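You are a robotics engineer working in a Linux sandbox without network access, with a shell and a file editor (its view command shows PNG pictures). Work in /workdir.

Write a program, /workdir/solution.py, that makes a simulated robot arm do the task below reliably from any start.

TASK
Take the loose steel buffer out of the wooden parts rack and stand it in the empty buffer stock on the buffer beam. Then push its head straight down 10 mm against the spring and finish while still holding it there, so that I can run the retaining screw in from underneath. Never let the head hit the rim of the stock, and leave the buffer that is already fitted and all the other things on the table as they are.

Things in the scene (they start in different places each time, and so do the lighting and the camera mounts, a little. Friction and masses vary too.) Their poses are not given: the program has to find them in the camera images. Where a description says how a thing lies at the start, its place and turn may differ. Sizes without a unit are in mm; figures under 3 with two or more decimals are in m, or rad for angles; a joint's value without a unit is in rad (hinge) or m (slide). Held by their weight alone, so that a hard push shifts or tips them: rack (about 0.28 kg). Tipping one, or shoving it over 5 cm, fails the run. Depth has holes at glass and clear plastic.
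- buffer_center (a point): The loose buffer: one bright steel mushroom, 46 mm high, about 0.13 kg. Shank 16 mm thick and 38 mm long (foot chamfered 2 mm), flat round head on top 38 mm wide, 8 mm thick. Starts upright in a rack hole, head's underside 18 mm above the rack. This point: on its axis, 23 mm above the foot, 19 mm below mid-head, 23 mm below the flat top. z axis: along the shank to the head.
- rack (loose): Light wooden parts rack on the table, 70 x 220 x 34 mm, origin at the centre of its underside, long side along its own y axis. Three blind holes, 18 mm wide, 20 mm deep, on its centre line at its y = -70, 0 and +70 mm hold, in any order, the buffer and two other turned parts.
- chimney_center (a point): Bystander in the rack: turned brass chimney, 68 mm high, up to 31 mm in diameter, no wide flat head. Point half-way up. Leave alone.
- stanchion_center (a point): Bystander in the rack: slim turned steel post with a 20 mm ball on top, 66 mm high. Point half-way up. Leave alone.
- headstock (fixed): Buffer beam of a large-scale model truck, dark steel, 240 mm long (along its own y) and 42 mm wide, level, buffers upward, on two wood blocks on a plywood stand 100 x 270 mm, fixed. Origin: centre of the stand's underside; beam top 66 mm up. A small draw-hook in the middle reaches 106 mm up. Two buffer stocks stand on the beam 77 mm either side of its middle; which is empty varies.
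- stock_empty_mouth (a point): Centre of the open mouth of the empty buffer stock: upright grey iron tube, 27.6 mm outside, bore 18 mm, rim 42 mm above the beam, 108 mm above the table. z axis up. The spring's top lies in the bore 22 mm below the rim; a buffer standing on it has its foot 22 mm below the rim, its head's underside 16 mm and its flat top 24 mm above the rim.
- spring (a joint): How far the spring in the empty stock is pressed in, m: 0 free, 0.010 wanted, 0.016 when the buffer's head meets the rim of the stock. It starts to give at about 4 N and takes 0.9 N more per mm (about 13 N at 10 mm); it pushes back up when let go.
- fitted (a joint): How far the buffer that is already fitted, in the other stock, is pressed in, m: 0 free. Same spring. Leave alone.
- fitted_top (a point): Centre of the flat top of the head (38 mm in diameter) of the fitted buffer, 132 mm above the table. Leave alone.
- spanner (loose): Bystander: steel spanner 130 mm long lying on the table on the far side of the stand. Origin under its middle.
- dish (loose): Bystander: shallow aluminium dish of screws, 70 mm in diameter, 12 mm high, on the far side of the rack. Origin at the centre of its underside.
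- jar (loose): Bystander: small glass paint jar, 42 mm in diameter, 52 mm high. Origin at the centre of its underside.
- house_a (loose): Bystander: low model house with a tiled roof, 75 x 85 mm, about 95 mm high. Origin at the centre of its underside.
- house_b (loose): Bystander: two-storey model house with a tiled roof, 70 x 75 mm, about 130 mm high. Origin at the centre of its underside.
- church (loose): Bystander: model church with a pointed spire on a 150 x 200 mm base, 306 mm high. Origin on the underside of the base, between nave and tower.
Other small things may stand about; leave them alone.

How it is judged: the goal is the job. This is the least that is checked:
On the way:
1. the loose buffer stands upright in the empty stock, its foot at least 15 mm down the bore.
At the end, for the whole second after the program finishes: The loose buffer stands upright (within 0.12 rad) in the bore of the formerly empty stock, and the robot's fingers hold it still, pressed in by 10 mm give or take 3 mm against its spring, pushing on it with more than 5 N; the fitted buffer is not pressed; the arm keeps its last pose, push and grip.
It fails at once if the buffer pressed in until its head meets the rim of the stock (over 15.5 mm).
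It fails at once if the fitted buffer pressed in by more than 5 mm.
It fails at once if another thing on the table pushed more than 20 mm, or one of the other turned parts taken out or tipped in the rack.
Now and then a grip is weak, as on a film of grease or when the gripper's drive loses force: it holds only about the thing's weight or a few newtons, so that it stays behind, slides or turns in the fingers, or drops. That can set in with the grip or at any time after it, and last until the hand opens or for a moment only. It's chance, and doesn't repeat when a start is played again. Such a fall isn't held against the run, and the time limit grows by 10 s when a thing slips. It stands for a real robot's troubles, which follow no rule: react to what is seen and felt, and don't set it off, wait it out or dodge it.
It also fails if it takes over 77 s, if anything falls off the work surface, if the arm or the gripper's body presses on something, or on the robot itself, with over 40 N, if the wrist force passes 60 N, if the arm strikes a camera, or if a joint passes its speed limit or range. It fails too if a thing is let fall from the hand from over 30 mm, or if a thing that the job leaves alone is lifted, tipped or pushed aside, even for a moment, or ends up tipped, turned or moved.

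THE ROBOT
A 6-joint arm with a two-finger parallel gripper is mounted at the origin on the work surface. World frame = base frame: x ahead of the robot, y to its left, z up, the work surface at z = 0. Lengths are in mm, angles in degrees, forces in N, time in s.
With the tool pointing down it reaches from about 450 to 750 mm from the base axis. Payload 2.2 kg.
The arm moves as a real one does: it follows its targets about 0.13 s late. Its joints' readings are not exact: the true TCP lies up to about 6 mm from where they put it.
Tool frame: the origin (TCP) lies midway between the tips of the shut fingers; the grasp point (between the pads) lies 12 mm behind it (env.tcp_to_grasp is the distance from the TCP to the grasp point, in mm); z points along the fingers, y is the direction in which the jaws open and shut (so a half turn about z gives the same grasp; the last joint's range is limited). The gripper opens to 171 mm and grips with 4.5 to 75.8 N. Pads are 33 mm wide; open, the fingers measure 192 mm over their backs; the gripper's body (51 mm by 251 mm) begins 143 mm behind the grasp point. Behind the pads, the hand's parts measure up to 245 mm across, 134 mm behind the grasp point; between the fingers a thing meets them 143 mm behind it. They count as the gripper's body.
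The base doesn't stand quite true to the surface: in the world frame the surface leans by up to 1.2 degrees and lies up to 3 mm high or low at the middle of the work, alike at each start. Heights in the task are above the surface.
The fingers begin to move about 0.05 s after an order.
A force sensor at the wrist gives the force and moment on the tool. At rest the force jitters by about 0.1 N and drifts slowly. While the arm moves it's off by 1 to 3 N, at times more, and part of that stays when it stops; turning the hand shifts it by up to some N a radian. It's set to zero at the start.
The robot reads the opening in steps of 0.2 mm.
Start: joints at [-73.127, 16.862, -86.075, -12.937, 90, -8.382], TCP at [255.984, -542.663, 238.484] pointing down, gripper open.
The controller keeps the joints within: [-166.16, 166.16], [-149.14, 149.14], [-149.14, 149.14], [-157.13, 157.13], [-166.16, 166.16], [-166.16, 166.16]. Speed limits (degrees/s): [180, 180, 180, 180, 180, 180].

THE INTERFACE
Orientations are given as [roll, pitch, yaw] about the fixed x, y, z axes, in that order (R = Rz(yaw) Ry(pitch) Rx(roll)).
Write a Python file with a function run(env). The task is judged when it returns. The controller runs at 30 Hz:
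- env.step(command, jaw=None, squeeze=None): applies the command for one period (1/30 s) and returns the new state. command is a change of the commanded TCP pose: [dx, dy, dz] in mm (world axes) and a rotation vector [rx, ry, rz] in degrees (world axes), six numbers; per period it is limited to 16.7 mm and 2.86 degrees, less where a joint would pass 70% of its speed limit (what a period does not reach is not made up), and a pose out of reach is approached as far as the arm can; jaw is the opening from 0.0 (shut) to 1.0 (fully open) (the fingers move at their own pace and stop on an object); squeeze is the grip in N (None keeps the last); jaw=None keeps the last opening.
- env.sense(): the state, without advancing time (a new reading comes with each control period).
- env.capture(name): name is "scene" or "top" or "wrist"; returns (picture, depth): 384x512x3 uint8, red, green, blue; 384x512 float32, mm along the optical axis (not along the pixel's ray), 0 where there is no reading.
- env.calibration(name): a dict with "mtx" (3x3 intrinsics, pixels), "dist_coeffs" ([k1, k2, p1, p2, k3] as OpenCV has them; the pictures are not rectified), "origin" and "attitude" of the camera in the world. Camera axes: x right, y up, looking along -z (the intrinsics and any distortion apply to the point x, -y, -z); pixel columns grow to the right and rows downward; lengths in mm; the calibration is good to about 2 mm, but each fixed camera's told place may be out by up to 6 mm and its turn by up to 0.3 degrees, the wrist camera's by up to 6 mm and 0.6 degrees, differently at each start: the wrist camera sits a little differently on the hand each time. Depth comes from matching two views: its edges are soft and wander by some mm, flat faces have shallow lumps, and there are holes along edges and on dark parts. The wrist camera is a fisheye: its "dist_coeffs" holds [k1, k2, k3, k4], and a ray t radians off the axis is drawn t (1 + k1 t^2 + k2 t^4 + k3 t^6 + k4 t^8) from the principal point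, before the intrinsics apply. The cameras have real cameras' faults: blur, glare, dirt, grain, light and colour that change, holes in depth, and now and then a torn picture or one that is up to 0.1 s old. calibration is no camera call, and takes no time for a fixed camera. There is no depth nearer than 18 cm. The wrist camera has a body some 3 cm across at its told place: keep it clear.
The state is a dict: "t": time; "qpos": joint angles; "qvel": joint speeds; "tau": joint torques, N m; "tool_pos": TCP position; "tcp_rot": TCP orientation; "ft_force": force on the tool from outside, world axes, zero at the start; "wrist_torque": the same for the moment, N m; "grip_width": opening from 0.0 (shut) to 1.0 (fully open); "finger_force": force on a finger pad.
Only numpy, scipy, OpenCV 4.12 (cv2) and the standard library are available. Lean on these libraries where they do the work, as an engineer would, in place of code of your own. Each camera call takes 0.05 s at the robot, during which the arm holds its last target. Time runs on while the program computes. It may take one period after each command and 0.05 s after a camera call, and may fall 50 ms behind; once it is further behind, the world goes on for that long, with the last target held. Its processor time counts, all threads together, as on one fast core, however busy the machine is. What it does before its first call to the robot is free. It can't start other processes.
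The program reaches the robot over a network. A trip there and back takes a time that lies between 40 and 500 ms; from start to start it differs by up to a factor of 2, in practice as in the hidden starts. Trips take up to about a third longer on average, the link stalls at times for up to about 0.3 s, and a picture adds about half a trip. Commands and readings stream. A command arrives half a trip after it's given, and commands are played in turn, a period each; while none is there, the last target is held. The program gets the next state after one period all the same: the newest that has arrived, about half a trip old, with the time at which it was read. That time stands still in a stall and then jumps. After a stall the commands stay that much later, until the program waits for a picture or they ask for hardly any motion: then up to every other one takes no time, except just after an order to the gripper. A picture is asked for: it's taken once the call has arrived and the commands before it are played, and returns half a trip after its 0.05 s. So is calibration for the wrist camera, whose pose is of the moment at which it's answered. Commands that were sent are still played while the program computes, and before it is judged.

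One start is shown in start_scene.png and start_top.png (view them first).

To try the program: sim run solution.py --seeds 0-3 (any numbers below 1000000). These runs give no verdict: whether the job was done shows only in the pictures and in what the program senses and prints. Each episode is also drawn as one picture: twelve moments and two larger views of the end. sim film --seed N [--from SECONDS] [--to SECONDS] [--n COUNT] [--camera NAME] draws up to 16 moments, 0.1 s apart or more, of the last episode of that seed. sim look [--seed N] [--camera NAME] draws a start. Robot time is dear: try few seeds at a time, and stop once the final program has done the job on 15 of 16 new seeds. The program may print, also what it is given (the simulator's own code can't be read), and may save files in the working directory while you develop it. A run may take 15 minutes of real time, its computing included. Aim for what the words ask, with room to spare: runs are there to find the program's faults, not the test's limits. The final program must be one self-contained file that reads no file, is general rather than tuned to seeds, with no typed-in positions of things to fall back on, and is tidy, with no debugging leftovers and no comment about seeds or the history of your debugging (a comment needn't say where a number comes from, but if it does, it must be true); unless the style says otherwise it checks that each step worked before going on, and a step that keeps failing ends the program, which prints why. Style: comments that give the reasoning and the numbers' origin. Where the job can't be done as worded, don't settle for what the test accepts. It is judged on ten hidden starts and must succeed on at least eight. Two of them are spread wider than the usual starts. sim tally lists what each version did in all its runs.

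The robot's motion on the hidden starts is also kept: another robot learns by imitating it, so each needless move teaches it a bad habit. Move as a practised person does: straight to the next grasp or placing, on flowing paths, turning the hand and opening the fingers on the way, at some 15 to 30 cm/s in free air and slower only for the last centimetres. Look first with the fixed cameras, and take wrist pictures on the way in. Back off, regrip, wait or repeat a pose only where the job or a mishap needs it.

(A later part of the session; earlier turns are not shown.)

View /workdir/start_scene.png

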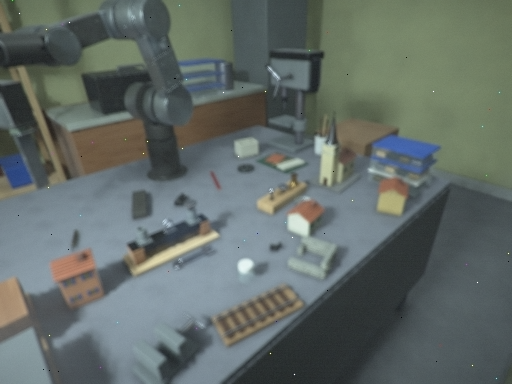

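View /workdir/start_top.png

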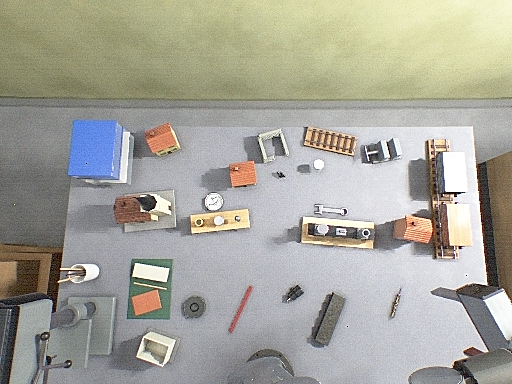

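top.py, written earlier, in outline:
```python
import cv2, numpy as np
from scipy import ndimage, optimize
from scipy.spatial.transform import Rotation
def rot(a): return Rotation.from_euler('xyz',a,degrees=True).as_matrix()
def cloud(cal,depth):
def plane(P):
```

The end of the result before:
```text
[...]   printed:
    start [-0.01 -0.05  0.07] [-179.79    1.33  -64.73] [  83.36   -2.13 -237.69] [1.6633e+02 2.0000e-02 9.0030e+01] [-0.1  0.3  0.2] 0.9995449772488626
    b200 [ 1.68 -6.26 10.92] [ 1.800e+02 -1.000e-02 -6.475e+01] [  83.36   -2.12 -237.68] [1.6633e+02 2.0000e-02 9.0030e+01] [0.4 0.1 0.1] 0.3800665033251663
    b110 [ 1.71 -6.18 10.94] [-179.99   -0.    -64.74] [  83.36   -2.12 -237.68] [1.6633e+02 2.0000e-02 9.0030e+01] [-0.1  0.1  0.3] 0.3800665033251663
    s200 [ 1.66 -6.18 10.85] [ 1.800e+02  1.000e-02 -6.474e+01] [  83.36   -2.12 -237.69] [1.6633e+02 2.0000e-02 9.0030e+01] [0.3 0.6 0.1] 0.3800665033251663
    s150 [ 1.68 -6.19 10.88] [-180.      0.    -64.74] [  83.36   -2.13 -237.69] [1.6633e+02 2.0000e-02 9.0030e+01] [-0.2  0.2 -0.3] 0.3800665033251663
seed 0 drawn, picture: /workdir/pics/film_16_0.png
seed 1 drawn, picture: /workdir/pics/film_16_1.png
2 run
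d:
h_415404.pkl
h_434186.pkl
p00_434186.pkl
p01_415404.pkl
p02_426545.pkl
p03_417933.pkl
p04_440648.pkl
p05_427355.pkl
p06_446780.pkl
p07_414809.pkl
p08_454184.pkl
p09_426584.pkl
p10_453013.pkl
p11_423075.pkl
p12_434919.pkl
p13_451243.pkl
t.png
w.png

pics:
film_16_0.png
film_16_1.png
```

```bash
cd /workdir; cat > v3.py <<'E'
import pickle,cv2,numpy as np,glob
np.set_printoptions(suppress=True,linewidth=200,precision=2)
rows=[]
for f in sorted(glob.glob('d/h_*.pkl')):
    o=pickle.load(open(f,'rb'))
    if '4341' in f:
      for c,s in o['log'][::4][:60]: print(round(s['t'],2),c,s['tool_pos']-c,s['tcp_rot'],s['ft_force'],round(s['grip_width'],3))
    a=[];b=[]
    for n,(im,d),cw,s,c in o['pics'][1:]:
        a.append(im[140:290,185:325,::-1]); h=cv2.applyColorMap(np.clip((d-180)*255/280,0,255).astype(np.uint8),cv2.COLORMAP_TURBO);h[d==0]=0;b.append(h[140:290,185:325])
    rows+=[np.hstack(a),np.hstack(b)]
cv2.imwrite('d/w.png',cv2.resize(np.vstack(rows),None,fx=3,fy=3,interpolation=cv2.INTER_CUBIC))
E
python3 v3.py; python3 -c "import matplotlib"
```

View /workdir/d/w.png

View /workdir/pics/film_16_0.png

```text
0.25 [ 254.28 -536.45  227.53] [ 0.03 -0.    0.02] [-179.79    1.34  -64.73] [-0.22 -0.17 -0.27] 1.0
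0.38 [ 254.28 -536.45  227.53] [ 0.03 -0.05  0.1 ] [-179.79    1.33  -64.73] [-0.45 -0.32  0.11] 1.0
0.52 [ 254.28 -536.45  227.53] [ 0.05 -0.13  0.22] [-179.79    1.31  -64.73] [-0.07 -0.42 -0.01] 1.0
0.66 [ 254.28 -536.45  227.53] [ 0.04 -0.08  0.15] [-179.79    1.32  -64.73] [-0.28 -0.16 -0.07] 1.0
0.79 [ 254.28 -536.45  227.53] [ 0.02 -0.05  0.09] [-179.79    1.33  -64.73] [-0.14  0.09 -0.32] 1.0
1.4 [ 254.48 -536.3   227.52] [-0.16 -0.23  0.15] [-179.79    1.32  -64.73] [ 0.14  0.09 -0.15] 1.0
1.53 [ 259.13 -532.75  227.24] [-4.81 -3.77  0.42] [-179.79    1.33  -64.73] [0.03 0.04 0.02] 1.0
1.67 [ 269.3  -524.71  226.61] [-14.97 -11.81   1.06] [-179.8     1.32  -64.74] [ 0.06 -0.25 -0.09] 0.97
1.79 [ 284.02 -512.39  225.67] [-26.32 -23.81   4.84] [-179.87    0.95  -64.81] [-1.52  0.1  -0.97] 0.884
1.93 [ 302.22 -495.94  224.47] [-34.03 -35.75  10.98] [-179.96    0.28  -64.79] [ 0.48 -0.25  0.82] 0.779
2.07 [ 322.77 -475.54  223.04] [-41.44 -45.66  12.46] [-179.99    0.19  -64.76] [-0.67 -1.29 -0.66] 0.68
2.2 [ 344.54 -451.43  221.41] [-45.82 -55.06  13.77] [-179.99    0.08  -64.74] [-2.02 -0.74  0.2 ] 0.582
2.33 [ 366.45 -423.98  219.64] [-47.77 -63.36  14.46] [-179.99    0.05  -64.73] [0.18 1.52 0.11] 0.483
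2.47 [ 387.52 -393.69  217.74] [-47.41 -70.65  14.87] [-179.99    0.05  -64.71] [-0.23  0.21  0.1 ] 0.394
2.59 [ 406.95 -361.19  215.77] [-46.29 -78.46  15.36] [-179.99    0.03  -64.71] [-1.48 -0.64  0.11] 0.381
2.73 [ 424.08 -327.23  213.76] [-40.72 -81.23  15.54] [-179.99    0.02  -64.7 ] [ 1.21  0.97 -2.23] 0.38
2.87 [ 438.51 -292.65  211.76] [-35.21 -83.97  15.74] [-179.99    0.01  -64.69] [ 0.28 -1.3   0.44] 0.38
3.0 [ 450.02 -258.32  209.79] [-28.89 -84.75  15.86] [-179.98   -0.01  -64.68] [-1.   -2.61  0.81] 0.38
3.12 [ 458.63 -225.14  207.89] [-23.15 -85.67  15.99] [-179.98   -0.02  -64.67] [ 0.21  0.26 -0.54] 0.38
3.27 [ 464.56 -193.95  206.12] [-15.84 -80.26  15.8 ] [-179.97   -0.03  -64.67] [ 0.65 -0.19  1.1 ] 0.38
3.4 [ 468.16 -165.56  204.49] [ -9.99 -75.08  15.63] [-179.96   -0.04  -64.66] [-0.86 -0.79  0.88] 0.38
3.53 [ 469.92 -140.69  203.06] [ -5.08 -68.13  15.35] [-179.95   -0.05  -64.66] [ 1.25  0.41 -2.06] 0.38
3.67 [ 470.4  -119.98  201.86] [ -1.31 -59.57  14.98] [-179.94   -0.06  -64.65] [-0.64  0.13 -0.5 ] 0.38
3.8 [ 470.15 -104.04  200.92] [  1.19 -49.54  14.5 ] [-179.93   -0.07  -64.65] [ 0.63 -0.26  0.73] 0.38
3.93 [469.68 -93.4  200.29] [  2.48 -38.18  13.92] [-179.92   -0.07  -64.64] [-1.05  1.22 -1.14] 0.38
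4.07 [469.4  -88.64 200.01] [  2.71 -25.88  12.89] [-179.93   -0.05  -64.67] [-0.03 -0.03  1.25] 0.38
4.2 [469.38 -88.43 200.  ] [  2.21 -14.14  11.75] [-179.97   -0.01  -64.7 ] [ 0.45 -0.07  0.58] 0.38
4.33 [469.38 -88.43 200.  ] [ 1.84 -7.83 11.23] [-179.98   -0.    -64.72] [-0.63  0.61 -0.36] 0.38
4.47 [469.38 -88.43 200.  ] [ 1.74 -6.69 11.05] [-180.     -0.01  -64.76] [-0.3   0.15 -0.64] 0.38
4.6 [469.38 -88.43 200.  ] [ 1.71 -6.61 10.99] [180.    -0.01 -64.78] [-0.1   0.04 -0.23] 0.38
4.73 [469.38 -88.43 200.  ] [ 1.68 -6.48 10.92] [179.99  -0.   -64.77] [-0.19 -0.19 -0.13] 0.38
5.35 [469.38 -88.43 195.01] [ 1.7  -6.25 15.95] [180.    -0.01 -64.75] [-0.2   0.1   0.09] 0.38
5.48 [469.38 -88.43 176.67] [ 1.72 -6.26 34.3 ] [180.    -0.01 -64.75] [-0.34 -0.14 -0.18] 0.38
5.61 [469.38 -88.43 151.79] [ 3.05 -6.72 58.04] [-179.78   -0.24  -64.74] [-0.12  0.56  1.92] 0.38
5.75 [469.38 -88.43 127.84] [ 2.83 -6.63 66.79] [-179.82   -0.2   -64.74] [ 0.08 -0.66  1.34] 0.38
5.88 [469.38 -88.43 112.29] [ 2.62 -6.57 60.68] [-179.88   -0.14  -64.74] [ 0.44 -1.04  1.18] 0.38
6.01 [469.38 -88.43 110.  ] [ 1.79 -6.26 37.49] [179.99   0.   -64.74] [0.23 1.01 0.45] 0.38
6.15 [469.38 -88.43 110.  ] [ 0.65 -5.85 16.57] [179.84   0.17 -64.75] [-0.45  0.46 -0.5 ] 0.38
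6.28 [469.38 -88.43 110.  ] [ 0.61 -5.8  10.3 ] [179.83   0.17 -64.74] [-1.11  0.15 -1.16] 0.38
6.42 [469.38 -88.43 110.  ] [ 2.34 -6.49 11.68] [-179.95   -0.07  -64.74] [-0.51  0.12 -0.2 ] 0.38
6.54 [469.38 -88.43 110.  ] [ 2.21 -6.42 11.56] [-179.96   -0.06  -64.74] [-0.12  0.05  0.26] 0.38
7.17 [469.38 -88.43 112.29] [ 1.77 -6.21  8.83] [-179.99   -0.01  -64.74] [-0.4   0.49 -0.19] 0.38
7.31 [469.38 -88.43 127.84] [ 1.76 -6.2  -6.73] [-179.99   -0.01  -64.74] [-0.17  0.37 -0.13] 0.38
7.44 [469.38 -88.43 151.79] [  0.16  -5.65 -30.57] [179.82   0.19 -64.75] [-0.69  0.66 -1.99] 0.38
7.58 [469.38 -88.43 176.67] [  0.02  -5.54 -43.47] [179.78   0.23 -64.75] [ 0.77  0.46 -2.03] 0.38
7.71 [469.38 -88.43 195.01] [  0.72  -5.82 -40.68] [179.87   0.13 -64.75] [-0.62  1.17 -0.98] 0.38
7.84 [469.49 -88.14 200.  ] [  1.4   -6.38 -20.41] [179.99   0.01 -64.74] [0.5  0.49 0.65] 0.38
7.97 [471.96 -81.5  200.  ] [ -0.22 -13.33   1.26] [-179.87   -0.14  -64.74] [-0.91 -0.16  0.71] 0.38
8.11 [476.98 -66.93 200.  ] [ -4.9  -27.94  11.02] [-179.82   -0.21  -64.75] [-0.04 -0.39  1.61] 0.38
8.24 [483.43 -45.47 200.  ] [-11.42 -44.23  10.02] [179.94   0.05 -64.81] [-0.47 -0.56  0.12] 0.38
8.38 [490.1  -18.17 200.  ] [-13.28 -59.32  10.43] [179.96   0.02 -64.8 ] [-0.93 -1.93 -0.06] 0.38
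8.51 [495.8  13.8 200. ] [-12.78 -71.69  10.48] [179.96   0.04 -64.76] [-0.68  1.47 -0.11] 0.38
8.62 [499.6   49.05 200.  ] [-10.92 -84.85  10.29] [179.93   0.06 -64.75] [-0.14 -2.64 -1.25] 0.38
8.78 [500.86  86.04 200.  ] [ -5.43 -87.82  10.14] [179.9    0.07 -64.73] [ 2.83 -0.56 -0.11] 0.38
8.91 [499.39 123.08 200.  ] [  0.45 -90.59  10.07] [179.9    0.07 -64.72] [-0.17 -1.39  0.37] 0.38
9.04 [495.44 158.42 200.  ] [  6.56 -89.43  10.07] [179.91   0.06 -64.7 ] [-0.7  -0.79  1.35] 0.38
9.17 [489.72 190.31 200.  ] [ 11.83 -86.53  10.08] [179.92   0.05 -64.69] [ 0.7  -0.45 -0.57] 0.38
9.31 [483.3 217.1 200. ] [ 14.8  -75.08   9.93] [179.9    0.06 -64.67] [-0.26 -0.95 -0.98] 0.38
9.44 [477.46 237.26 200.  ] [ 15.32 -62.2    9.83] [179.89   0.06 -64.65] [-0.29  1.26  1.86] 0.38
9.57 [473.55 249.33 200.  ] [ 12.85 -45.82   9.74] [179.88   0.06 -64.63] [ 0.77  0.45 -0.43] 0.38
Traceback (most recent call last):
  File "<string>", line 1, in <module>
    import matplotlib
ModuleNotFoundError: No module named 'matplotlib'
```

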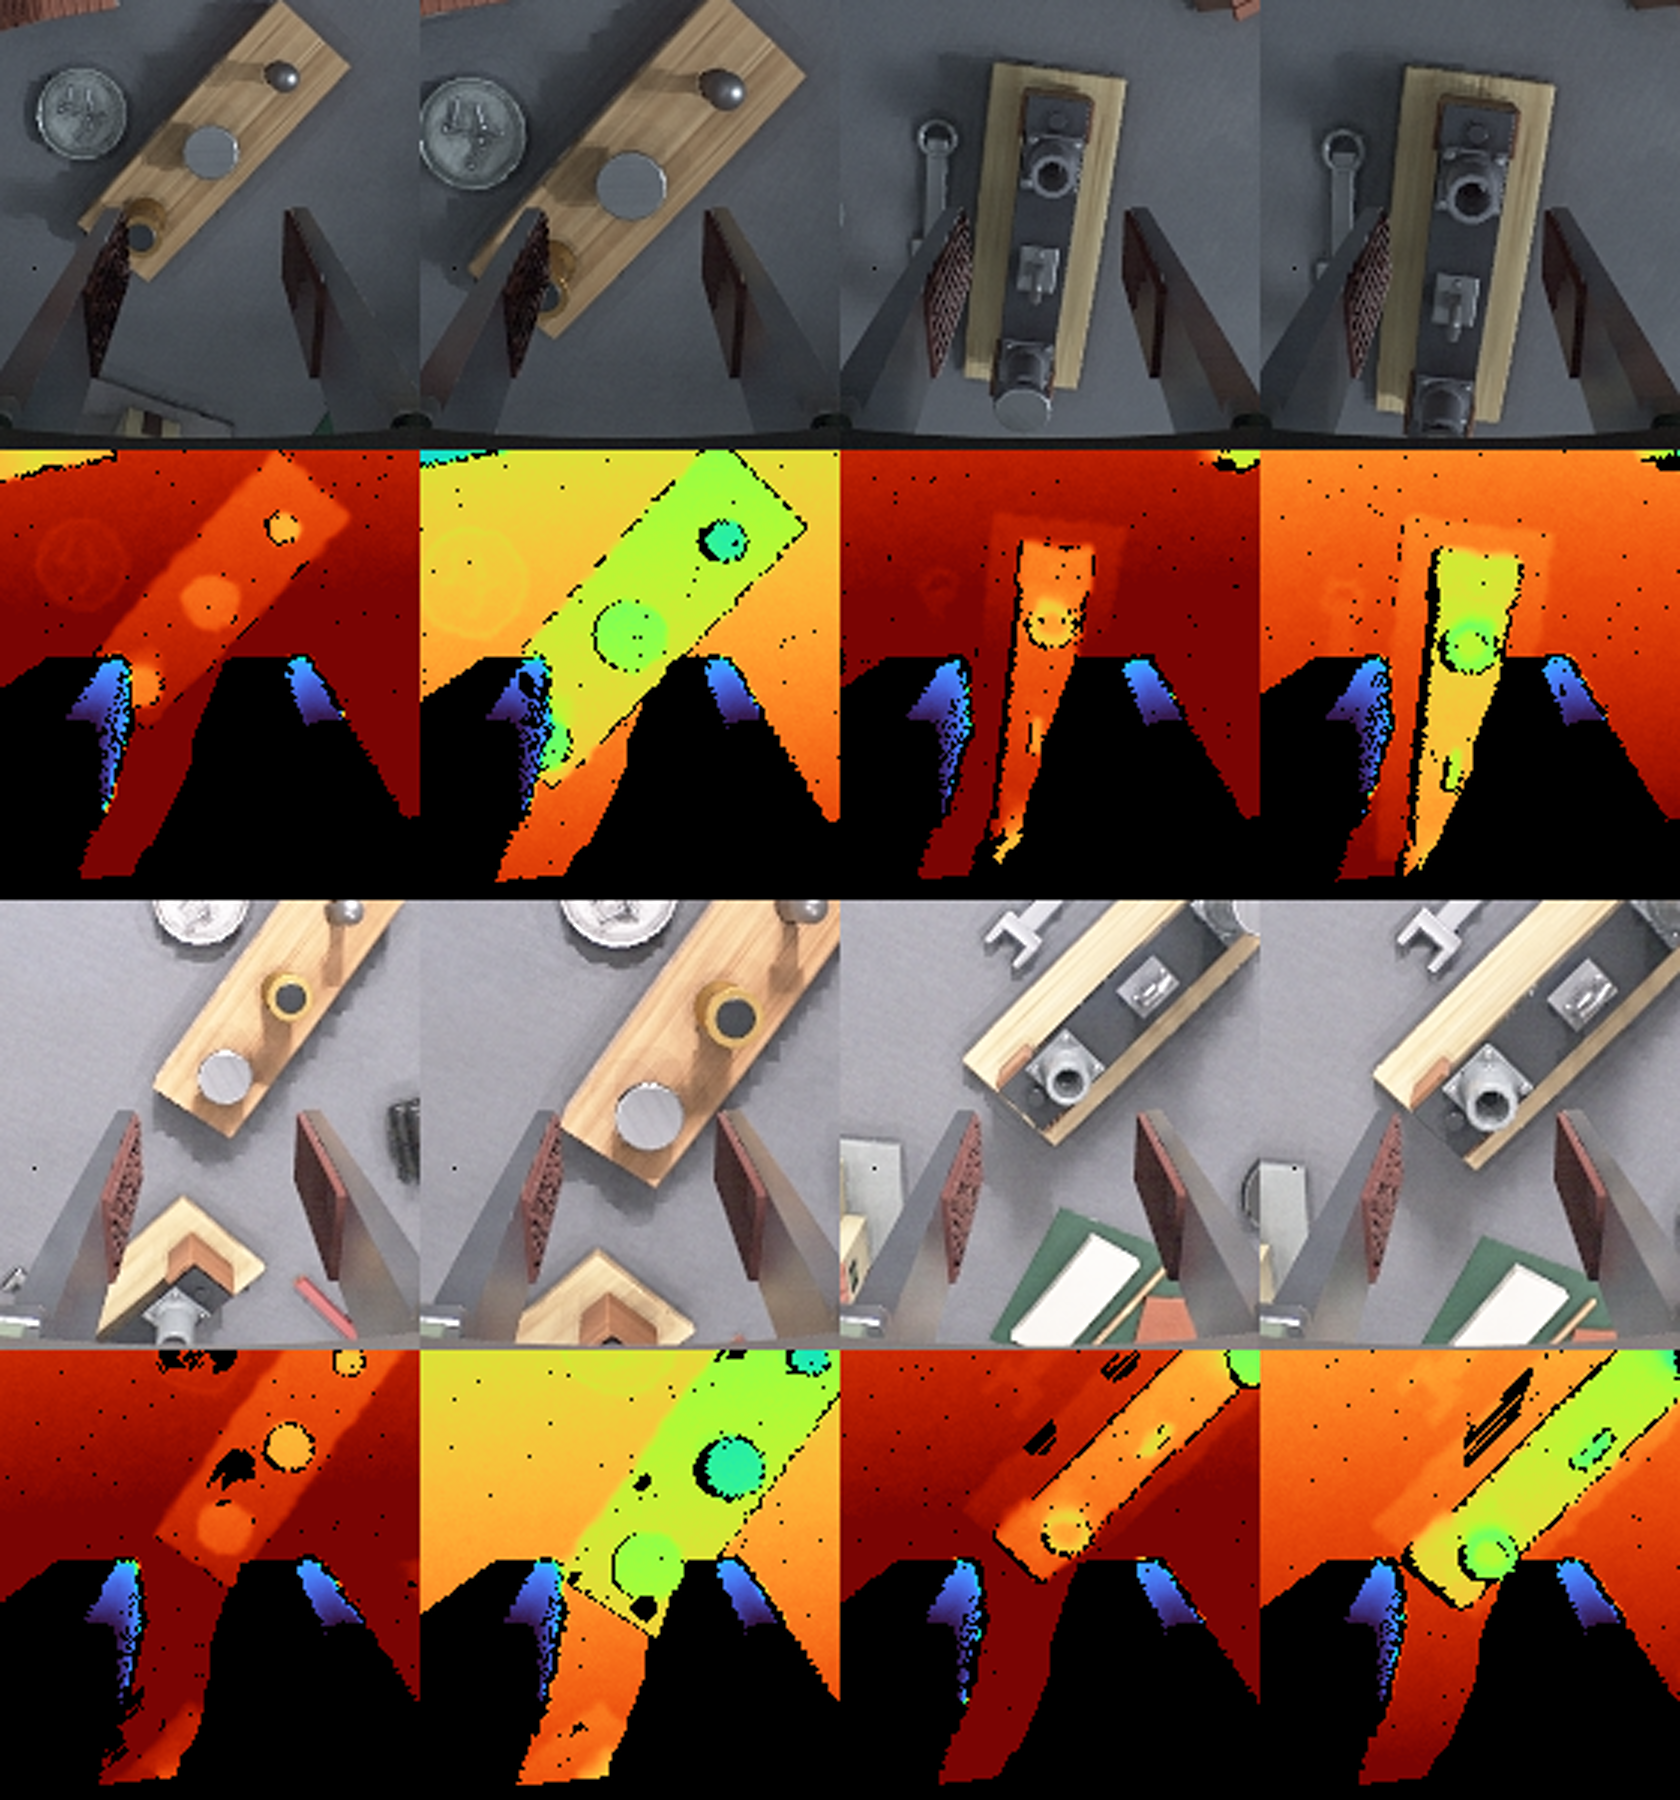

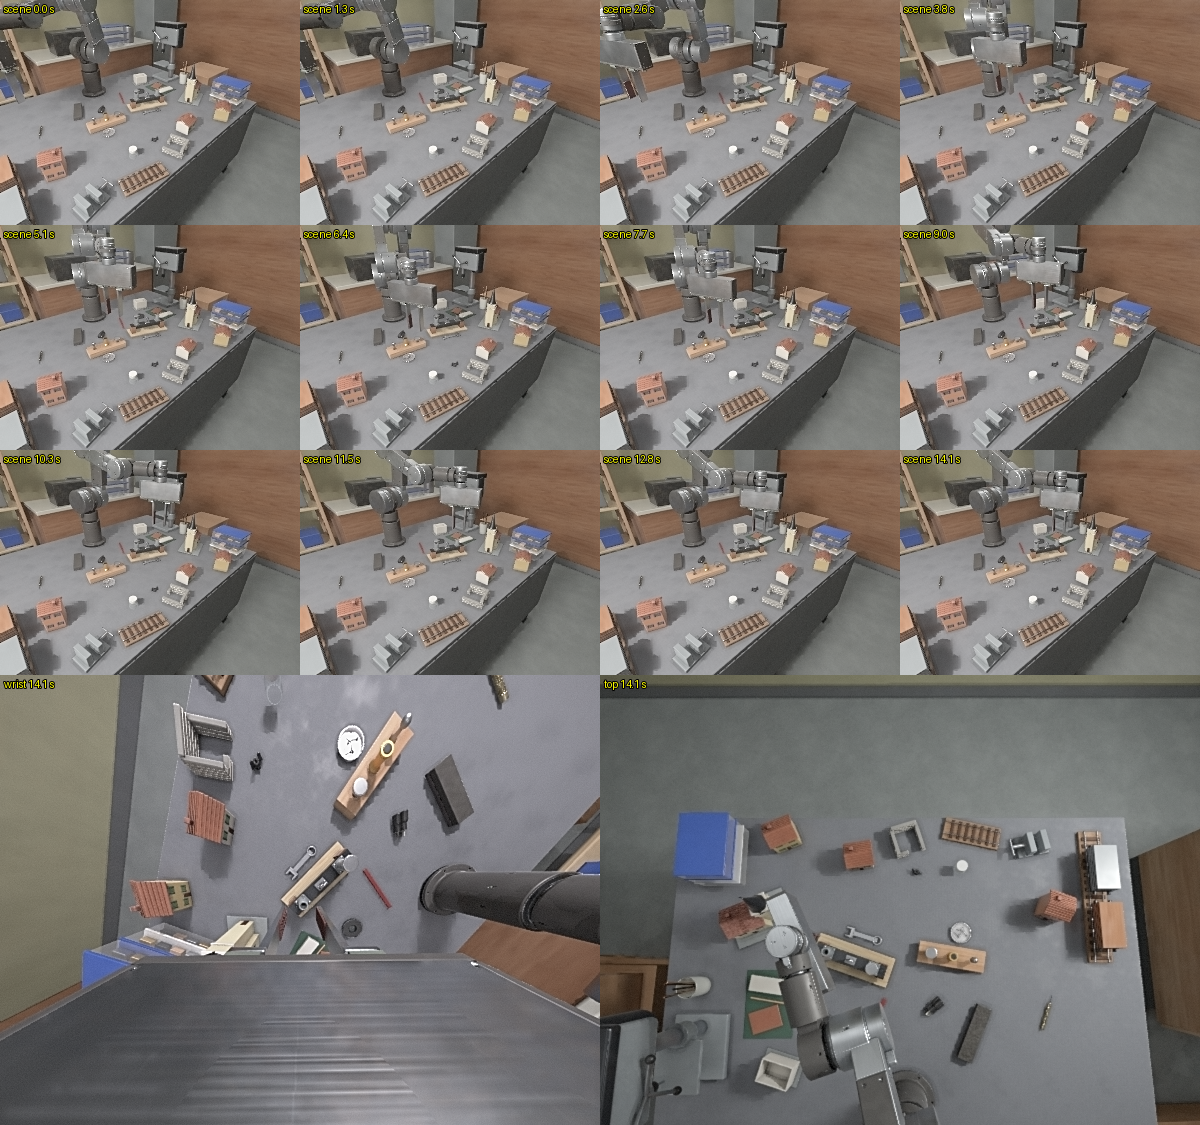

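```bash
cd /workdir; cat > v4.py <<'E'
import pickle,cv2,numpy as np,glob
from top import *
o=pickle.load(open(sorted(glob.glob('d/p*.pkl'))[0],'rb'));cal=o['wrist'][0]
R=rot([166.33,.02,90.03])@FLIP;t=np.array([83.36,-2.12,-237.68])
def pr(P): return cv2.fisheye.projectPoints(((P-t)@R)[None],np.zeros(3),np.zeros(3),cal['mtx'],cal['dist_coeffs'])[0][0]
L=[]
for k in (0,10):
  im=pickle.load(open(sorted(glob.glob('d/p*.pkl'))[k],'rb'))['wrist'][1][0][0][...,::-1]
  S=4;v=cv2.resize(im,None,fx=S,fy=S,interpolation=cv2.INTER_CUBIC)
  def line(a,b,c=(0,255,0)):
    for p in pr(np.linspace(a,b,12)): cv2.circle(v,tuple(np.rint((p+.5)*S-.5).astype(int).tolist()),1,c,-1)
  for s in(-1,1):
    w=s*85.5
    line([-16.5,w,0],[16.5,w,0]);line([-16.5,w,0],[-16.5,w,-110]);line([16.5,w+s*10.5,0],[16.5,w+s*10.5,-110]);line([-16.5,w,-60],[16.5,w,-60])
  line([25.5,-125,-155],[25.5,125,-155])
  L.append(v[190*S:310*S,40*S:475*S])
cv2.imwrite('d/w.png',np.vstack(L))
E
python3 v4.py
```

View /workdir/d/w.png

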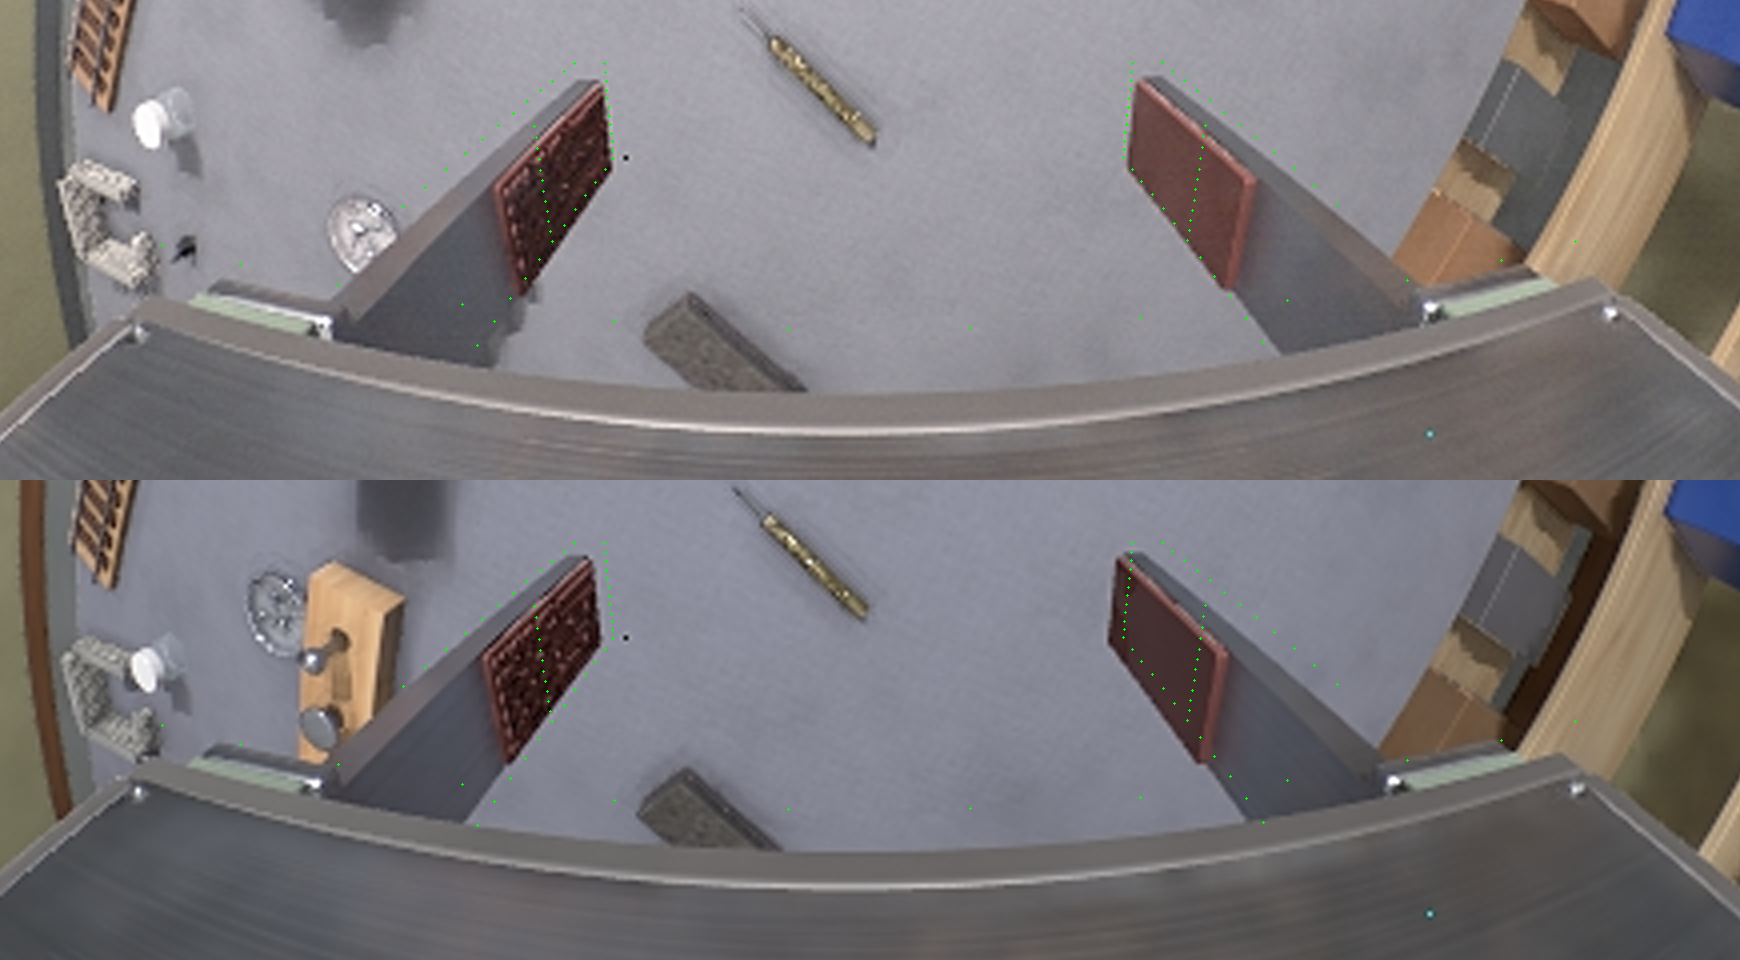

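```bash
cd /workdir; cat > pad.py <<'E'
import pickle,cv2,numpy as np,glob
from top import *
np.set_printoptions(suppress=True,linewidth=200,precision=2)
fs=sorted(glob.glob('d/p*.pkl'));cal=pickle.load(open(fs[0],'rb'))['wrist'][0]
R0=rot([166.33,.02,90.03])@FLIP;t0=np.array([83.36,-2.12,-237.68])
def pr(P,d=np.zeros(6)):
    R=Rotation.from_rotvec(np.radians(d[3:])).as_matrix()@R0
    return cv2.fisheye.projectPoints(((P-t0-d[:3])@R)[None],np.zeros(3),np.zeros(3),cal['mtx'],cal['dist_coeffs'])[0][0]
if __name__=='__main__':
  for px in (np.array([(600,85),(611,168),(524,293),(503,190),(1136,82),(1128,168),(1229,288),(1246,185)]),np.array([(590,562),(600,643),(510,764),(490,660),(1116,562),(1109,643),(1202,762),(1220,657)])-[0,480]):
    px=(px+.5)/4-.5+[40,190]
    def res(p):
        a,b,L=p[:3]
        P=np.array([[x,s*85.5,z] for s in(-1,1) for x,z in((a,0),(-a,0),(-b,-L),(b,-L))])
        if pr(P)[0,0]>255: P[:,1]*=-1
        return np.r_[(pr(P,p[3:])-px).ravel()/.4,p[3:6]/4,p[6:]/.3]
    r=optimize.least_squares(res,np.r_[14,16,75,np.zeros(6)]);print(r.x,r.fun[:16]*.4)
E
python3 pad.py
```

```text
[14.65 13.87 80.26  3.16 -2.68  4.93 -0.44  0.1   0.01] [ 0.67 -0.14  0.14  0.33 -0.41  0.08 -0.2  -0.02  0.4   0.15  0.12 -0.31 -0.72 -0.19  0.19  0.05]
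[14.22 14.27 80.17  2.78  2.48  0.43 -0.49  0.25 -0.02] [ 0.33  0.08 -0.02  0.09 -0.09  0.02 -0.15 -0.08  0.44 -0.23  0.18 -0.24 -0.4   0.04 -0.06  0.2 ]
```

```bash
cd /workdir; cat > pad2.py <<'E'
from pad import *
import time
def rays(cal):
    v,u=np.mgrid[:384,:512]
    p=cv2.fisheye.undistortPoints(np.stack([u,v],-1).reshape(-1,1,2).astype(np.float64),cal['mtx'],cal['dist_coeffs'])
    return np.dstack([p.reshape(384,512,2),np.ones((384,512))])
RAY=rays(cal)
def samp(im,p): return cv2.remap(im,p.astype(np.float32).reshape(p.shape[0],-1,2),None,cv2.INTER_CUBIC,borderMode=cv2.BORDER_REPLICATE).reshape(p.shape[:-1]+im.shape[2:])
def segs(w,G):
    S=[]
    for s in(-1,1):
        y=s*w/2
        S.append(([12,y,0],[-12,y,0],[0,y,-40],3,0))
        S.append(([-G[0],y,-4],[-G[0],y,-76],[0,y,-40],5,0))
        S.append(([G[0],y+s*G[1],-5],[G[0],y+s*G[1],-95],[0,y,-40],5,1))
    S.append(([25.5,-70,G[2]],[25.5,70,G[2]],[25.5,0,-180],8,2))
    out=[]
    for a,b,inside,n,k in S:
        e=np.linspace(a,b,n+1)
        out+=[(e[i],e[i+1],inside,k) for i in range(n)]
    return [np.array(x,float) for x in zip(*out)]
def fit(im,w,G,use=(0,1,2)):
    f=im.astype(np.float32);A,B,I,K=segs(w,G)
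    red=(f[...,0]-(f[...,1]+f[...,2])/2)/(f.mean(2)+20)
    m=np.zeros((384,512),np.uint8)
    for s in(-1,1): cv2.fillPoly(m,[np.rint(pr(np.array([[x,s*w/2,z] for x,z in((14.3,0),(-14.3,0),(-14.3,-80),(14.3,-80))]))).astype(np.int32)],1)
    ring=cv2.dilate(m,np.ones((7,7)))-m;T=(m/m.sum()-ring/ring.sum()).astype(np.float32);x,y,ww,hh=cv2.boundingRect(ring)
    sc=cv2.matchTemplate(np.clip(red,0,.25)[y-10:y+hh+10,x-10:x+ww+10],T[y:y+hh,x:x+ww],cv2.TM_CCORR)
    sh=np.array(cv2.minMaxLoc(sc)[3])-10.
    d=np.r_[R0@np.r_[-sh*215/198.5,0],0,0,0]
    for it,reach in enumerate((4,3,2)):
        a,b=pr(A,d),pr(B,d);n=(b-a)[:,::-1]*[1,-1];n/=np.linalg.norm(n,axis=1)[:,None];mid=pr((A+B)/2,d)
        n*=np.sign(np.sum((mid-pr(I,d))*n,1))[:,None]
        o=np.arange(-9,9.1,.25)
        pts=np.stack([pr(A+(B-A)*q,d) for q in np.linspace(.05,.95,8)],1)
        prof=samp(f,pts[:,:,None]+n[:,None,None]*o[:,None]).mean(1)
        g=ndimage.gaussian_filter1d(prof,2.5,axis=1,order=1)*4
        e=np.where(K[:,None]==0,g[...,1:].mean(2),np.linalg.norm(g,axis=2)/1.7)
        e=np.where(abs(o)<=np.where((K==2)&(it==0),6,reach)[:,None],e,0)
        j=e.argmax(1);wt=np.clip(e.max(1)/6,0,1)*np.isin(K,use)
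        tgt=mid+n*o[j,None]
        def raw(d): return np.sum((pr((A+B)/2,d)-tgt)*n,1)
        def res(d):
            r=raw(d)/.25; return np.r_[wt*r/(1+r*r/2)**(.25 if it==0 else .35),d[:3]/3.5,d[3:]/.3]
        d=optimize.least_squares(res,d).x
    return d,raw(d),wt,K,tgt
def normal(dep,s,d):
    Rt=rot(s['tcp_rot']);R=Rt@Rotation.from_rotvec(np.radians(d[3:])).as_matrix()@R0;t=s['tool_pos']+Rt@(t0+d[:3])
    m=(dep>0)&(np.hypot(RAY[...,0],RAY[...,1])<.8)
    P=(RAY[m]*dep[m,None])@R.T+t;P=P[::3];A=np.c_[P[:,:2]-s['tool_pos'][:2],np.ones(len(P))];c=np.zeros(3)
    for tol in(25,12,5,3,3):
        k=abs(A@c-P[:,2])<tol;c=np.linalg.lstsq(A[k],P[k,2],rcond=None)[0]
    return np.r_[np.degrees(c[:2]),c[2]]
if __name__=='__main__':
  import sys
  G=[float(x) for x in sys.argv[1:4]];use=[int(c) for c in sys.argv[4]]
  D=[];RR=[];V=[]
  for f in fs:
    o=pickle.load(open(f,'rb'));im,dep=o['wrist'][1][0];d,r,wt,K,tgt=fit(im,171*o['s']['grip_width'],G,use)
    D.append(np.r_[d,normal(dep,o['s'],np.zeros(6)),normal(dep,o['s'],d)]);RR.append(r);print(D[-1],np.median(abs(r)).round(2))
  print(np.mean(D,0),np.std(D,0),sep='\n');print(np.median(RR,0));print(np.median(abs(RR-np.median(RR,0)),0))
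E
python3 pad2.py 14.3 9 -162 012;python3 pad2.py 14.3 9 -162 0
```

```text
[  1.27  -0.28   3.99  -0.14   0.05   0.38   0.92   0.67 -11.24   0.81   0.55 -15.32] 0.24
[  0.42   4.2    3.41  -0.19   0.02   0.14   0.6    0.54 -14.33   0.44   0.44 -17.72] 0.24
[  2.71   0.24   1.61   0.27  -0.11  -0.21   0.31   0.22 -11.09   0.52   0.44 -12.61] 0.27
[  3.26   0.52  -0.5   -0.15  -0.86   0.24   0.58   0.56 -17.91   0.07   1.27 -16.16] 0.27
[ -2.24   0.88   5.05  -0.09   0.03   0.19   0.72   0.6  -12.91   0.65   0.53 -17.95] 0.21
[ -5.48  -0.6   -1.71   0.12   0.57  -0.22   0.51   0.33 -14.06   0.87  -0.13 -13.08] 0.25
[ -0.42   2.84   3.8    0.24   0.    -0.28   0.23   0.34 -12.21   0.45   0.44 -16.  ] 0.32
[ -0.32   2.08   0.45  -0.05   0.58   0.22   0.3    0.65 -10.18   0.5    0.1  -11.5 ] 0.24
[ -1.92  -1.28   6.31  -0.22   0.22   0.39   0.64   0.61  -7.91   0.53   0.31 -14.49] 0.49
[ -1.04  -1.18   4.66   0.16  -0.4    0.03   0.6   -0.02  -9.99   0.58   0.41 -14.03] 0.29
[  6.51   4.01   2.62  -0.25  -0.62   0.1    0.8    0.5  -17.51   0.31   0.95 -19.21] 0.22
[  7.14  -1.1    3.69   0.31  -0.43  -0.24   0.06   0.24 -16.34   0.15   0.77 -19.49] 0.29
[ -5.47   1.22   5.16  -0.13   0.46   0.03   0.76   0.54 -10.44   0.85   0.06 -16.13] 0.41
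[ -0.89  -2.04   3.62   0.25   0.41  -0.17   0.43  -0.07  -7.43   0.83  -0.33 -11.71] 0.2
[  0.25   0.68   3.01   0.01  -0.01   0.04   0.53   0.41 -12.4    0.54   0.42 -15.39]
[3.62 1.91 2.21 0.2  0.43 0.22 0.23 0.23 3.18 0.24 0.4  2.53]
[-0.02 -0.01 -0.02 -0.81 -0.96 -0.87 -0.9  -1.06  0.14 -0.01 -0.18 -0.3  -0.63 -0.12 -0.11 -0.09 -1.7  -1.69 -1.72 -1.72 -1.66 -0.04 -0.19 -0.32 -0.6  -0.87 -0.02 -0.01  0.12 -0.01  0.01  0.03  0.01
  0.01]
[0.05 0.13 0.06 0.68 0.6  0.83 0.83 0.84 0.69 0.08 0.3  0.38 0.33 0.14 0.14 0.1  0.19 0.27 0.26 0.32 0.44 0.14 0.2  0.27 0.21 0.43 0.12 0.05 0.15 0.04 0.01 0.05 0.06 0.13]
[  3.82  -1.08   3.32  -0.25   0.17   0.21   0.92   0.67 -11.24   0.76   0.41 -14.86] 1.62
[  2.37   4.54   2.97  -0.04   0.09  -0.19   0.6    0.54 -14.33   0.61   0.45 -17.42] 0.88
[  4.98  -0.05   0.91   0.22   0.14  -0.25   0.31   0.22 -11.09   0.58   0.2  -12.35] 1.31
[ -0.05   0.17  -2.25  -0.16  -0.02   0.16   0.58   0.56 -17.91   0.42   0.51 -15.6 ] 1.23
[  0.72   0.7    4.53  -0.09   0.06   0.05   0.72   0.6  -12.91   0.67   0.51 -17.54] 1.37
[ -3.11  -0.24  -0.26   0.17  -0.07  -0.2    0.51   0.33 -14.06   0.64   0.47 -13.64] 1.25
[  2.31   2.53   3.19   0.18   0.08  -0.34   0.23   0.34 -12.21   0.43   0.34 -15.57] 1.1
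[  1.1    1.73   3.31  -0.06   0.14   0.08   0.3    0.65 -10.18   0.3    0.5  -13.7 ] 1.55
[  1.15  -0.89   6.1   -0.07   0.1    0.13   0.64   0.61  -7.91   0.62   0.48 -14.18] 0.92
[  0.73  -1.49   3.47   0.13  -0.01  -0.06   0.6   -0.02  -9.99   0.72   0.05 -13.48] 1.02
[  4.07   4.05  -0.95  -0.21   0.09   0.03   0.8    0.5  -17.51   0.65   0.33 -16.72] 1.86
[  5.29  -0.86  -0.16   0.31   0.13  -0.17   0.06   0.24 -16.34   0.4    0.27 -16.52] 1.73
[ -0.88   1.49   5.69  -0.04   0.03  -0.07   0.76   0.54 -10.44   0.74   0.49 -16.14] 1.44
[  0.62  -1.95   4.42   0.28   0.03  -0.2    0.43  -0.07  -7.43   0.7    0.02 -11.96] 1.44
[  1.65   0.62   2.45   0.03   0.07  -0.06   0.53   0.41 -12.4    0.59   0.36 -14.98]
[2.25 1.94 2.47 0.18 0.07 0.17 0.23 0.23 3.18 0.14 0.16 1.74]
[ 0.02  0.01  0.02  0.01  0.01  0.   -0.01 -0.   -1.75 -1.99 -1.99  2.    1.97  0.02  0.01  0.01 -0.   -0.   -0.   -0.   -0.   -2.   -1.99 -1.98  1.39  1.78 -1.49 -1.58 -0.14  1.91  0.29  1.98  1.98
  1.98]
[0.01 0.02 0.01 0.01 0.01 0.01 0.02 0.02 0.02 0.02 0.03 0.04 0.11 0.01 0.01 0.01 0.01 0.01 0.01 0.02 0.02 0.01 0.01 0.03 0.25 0.23 0.44 0.38 1.76 0.27 1.87 0.17 0.16 0.15]
```

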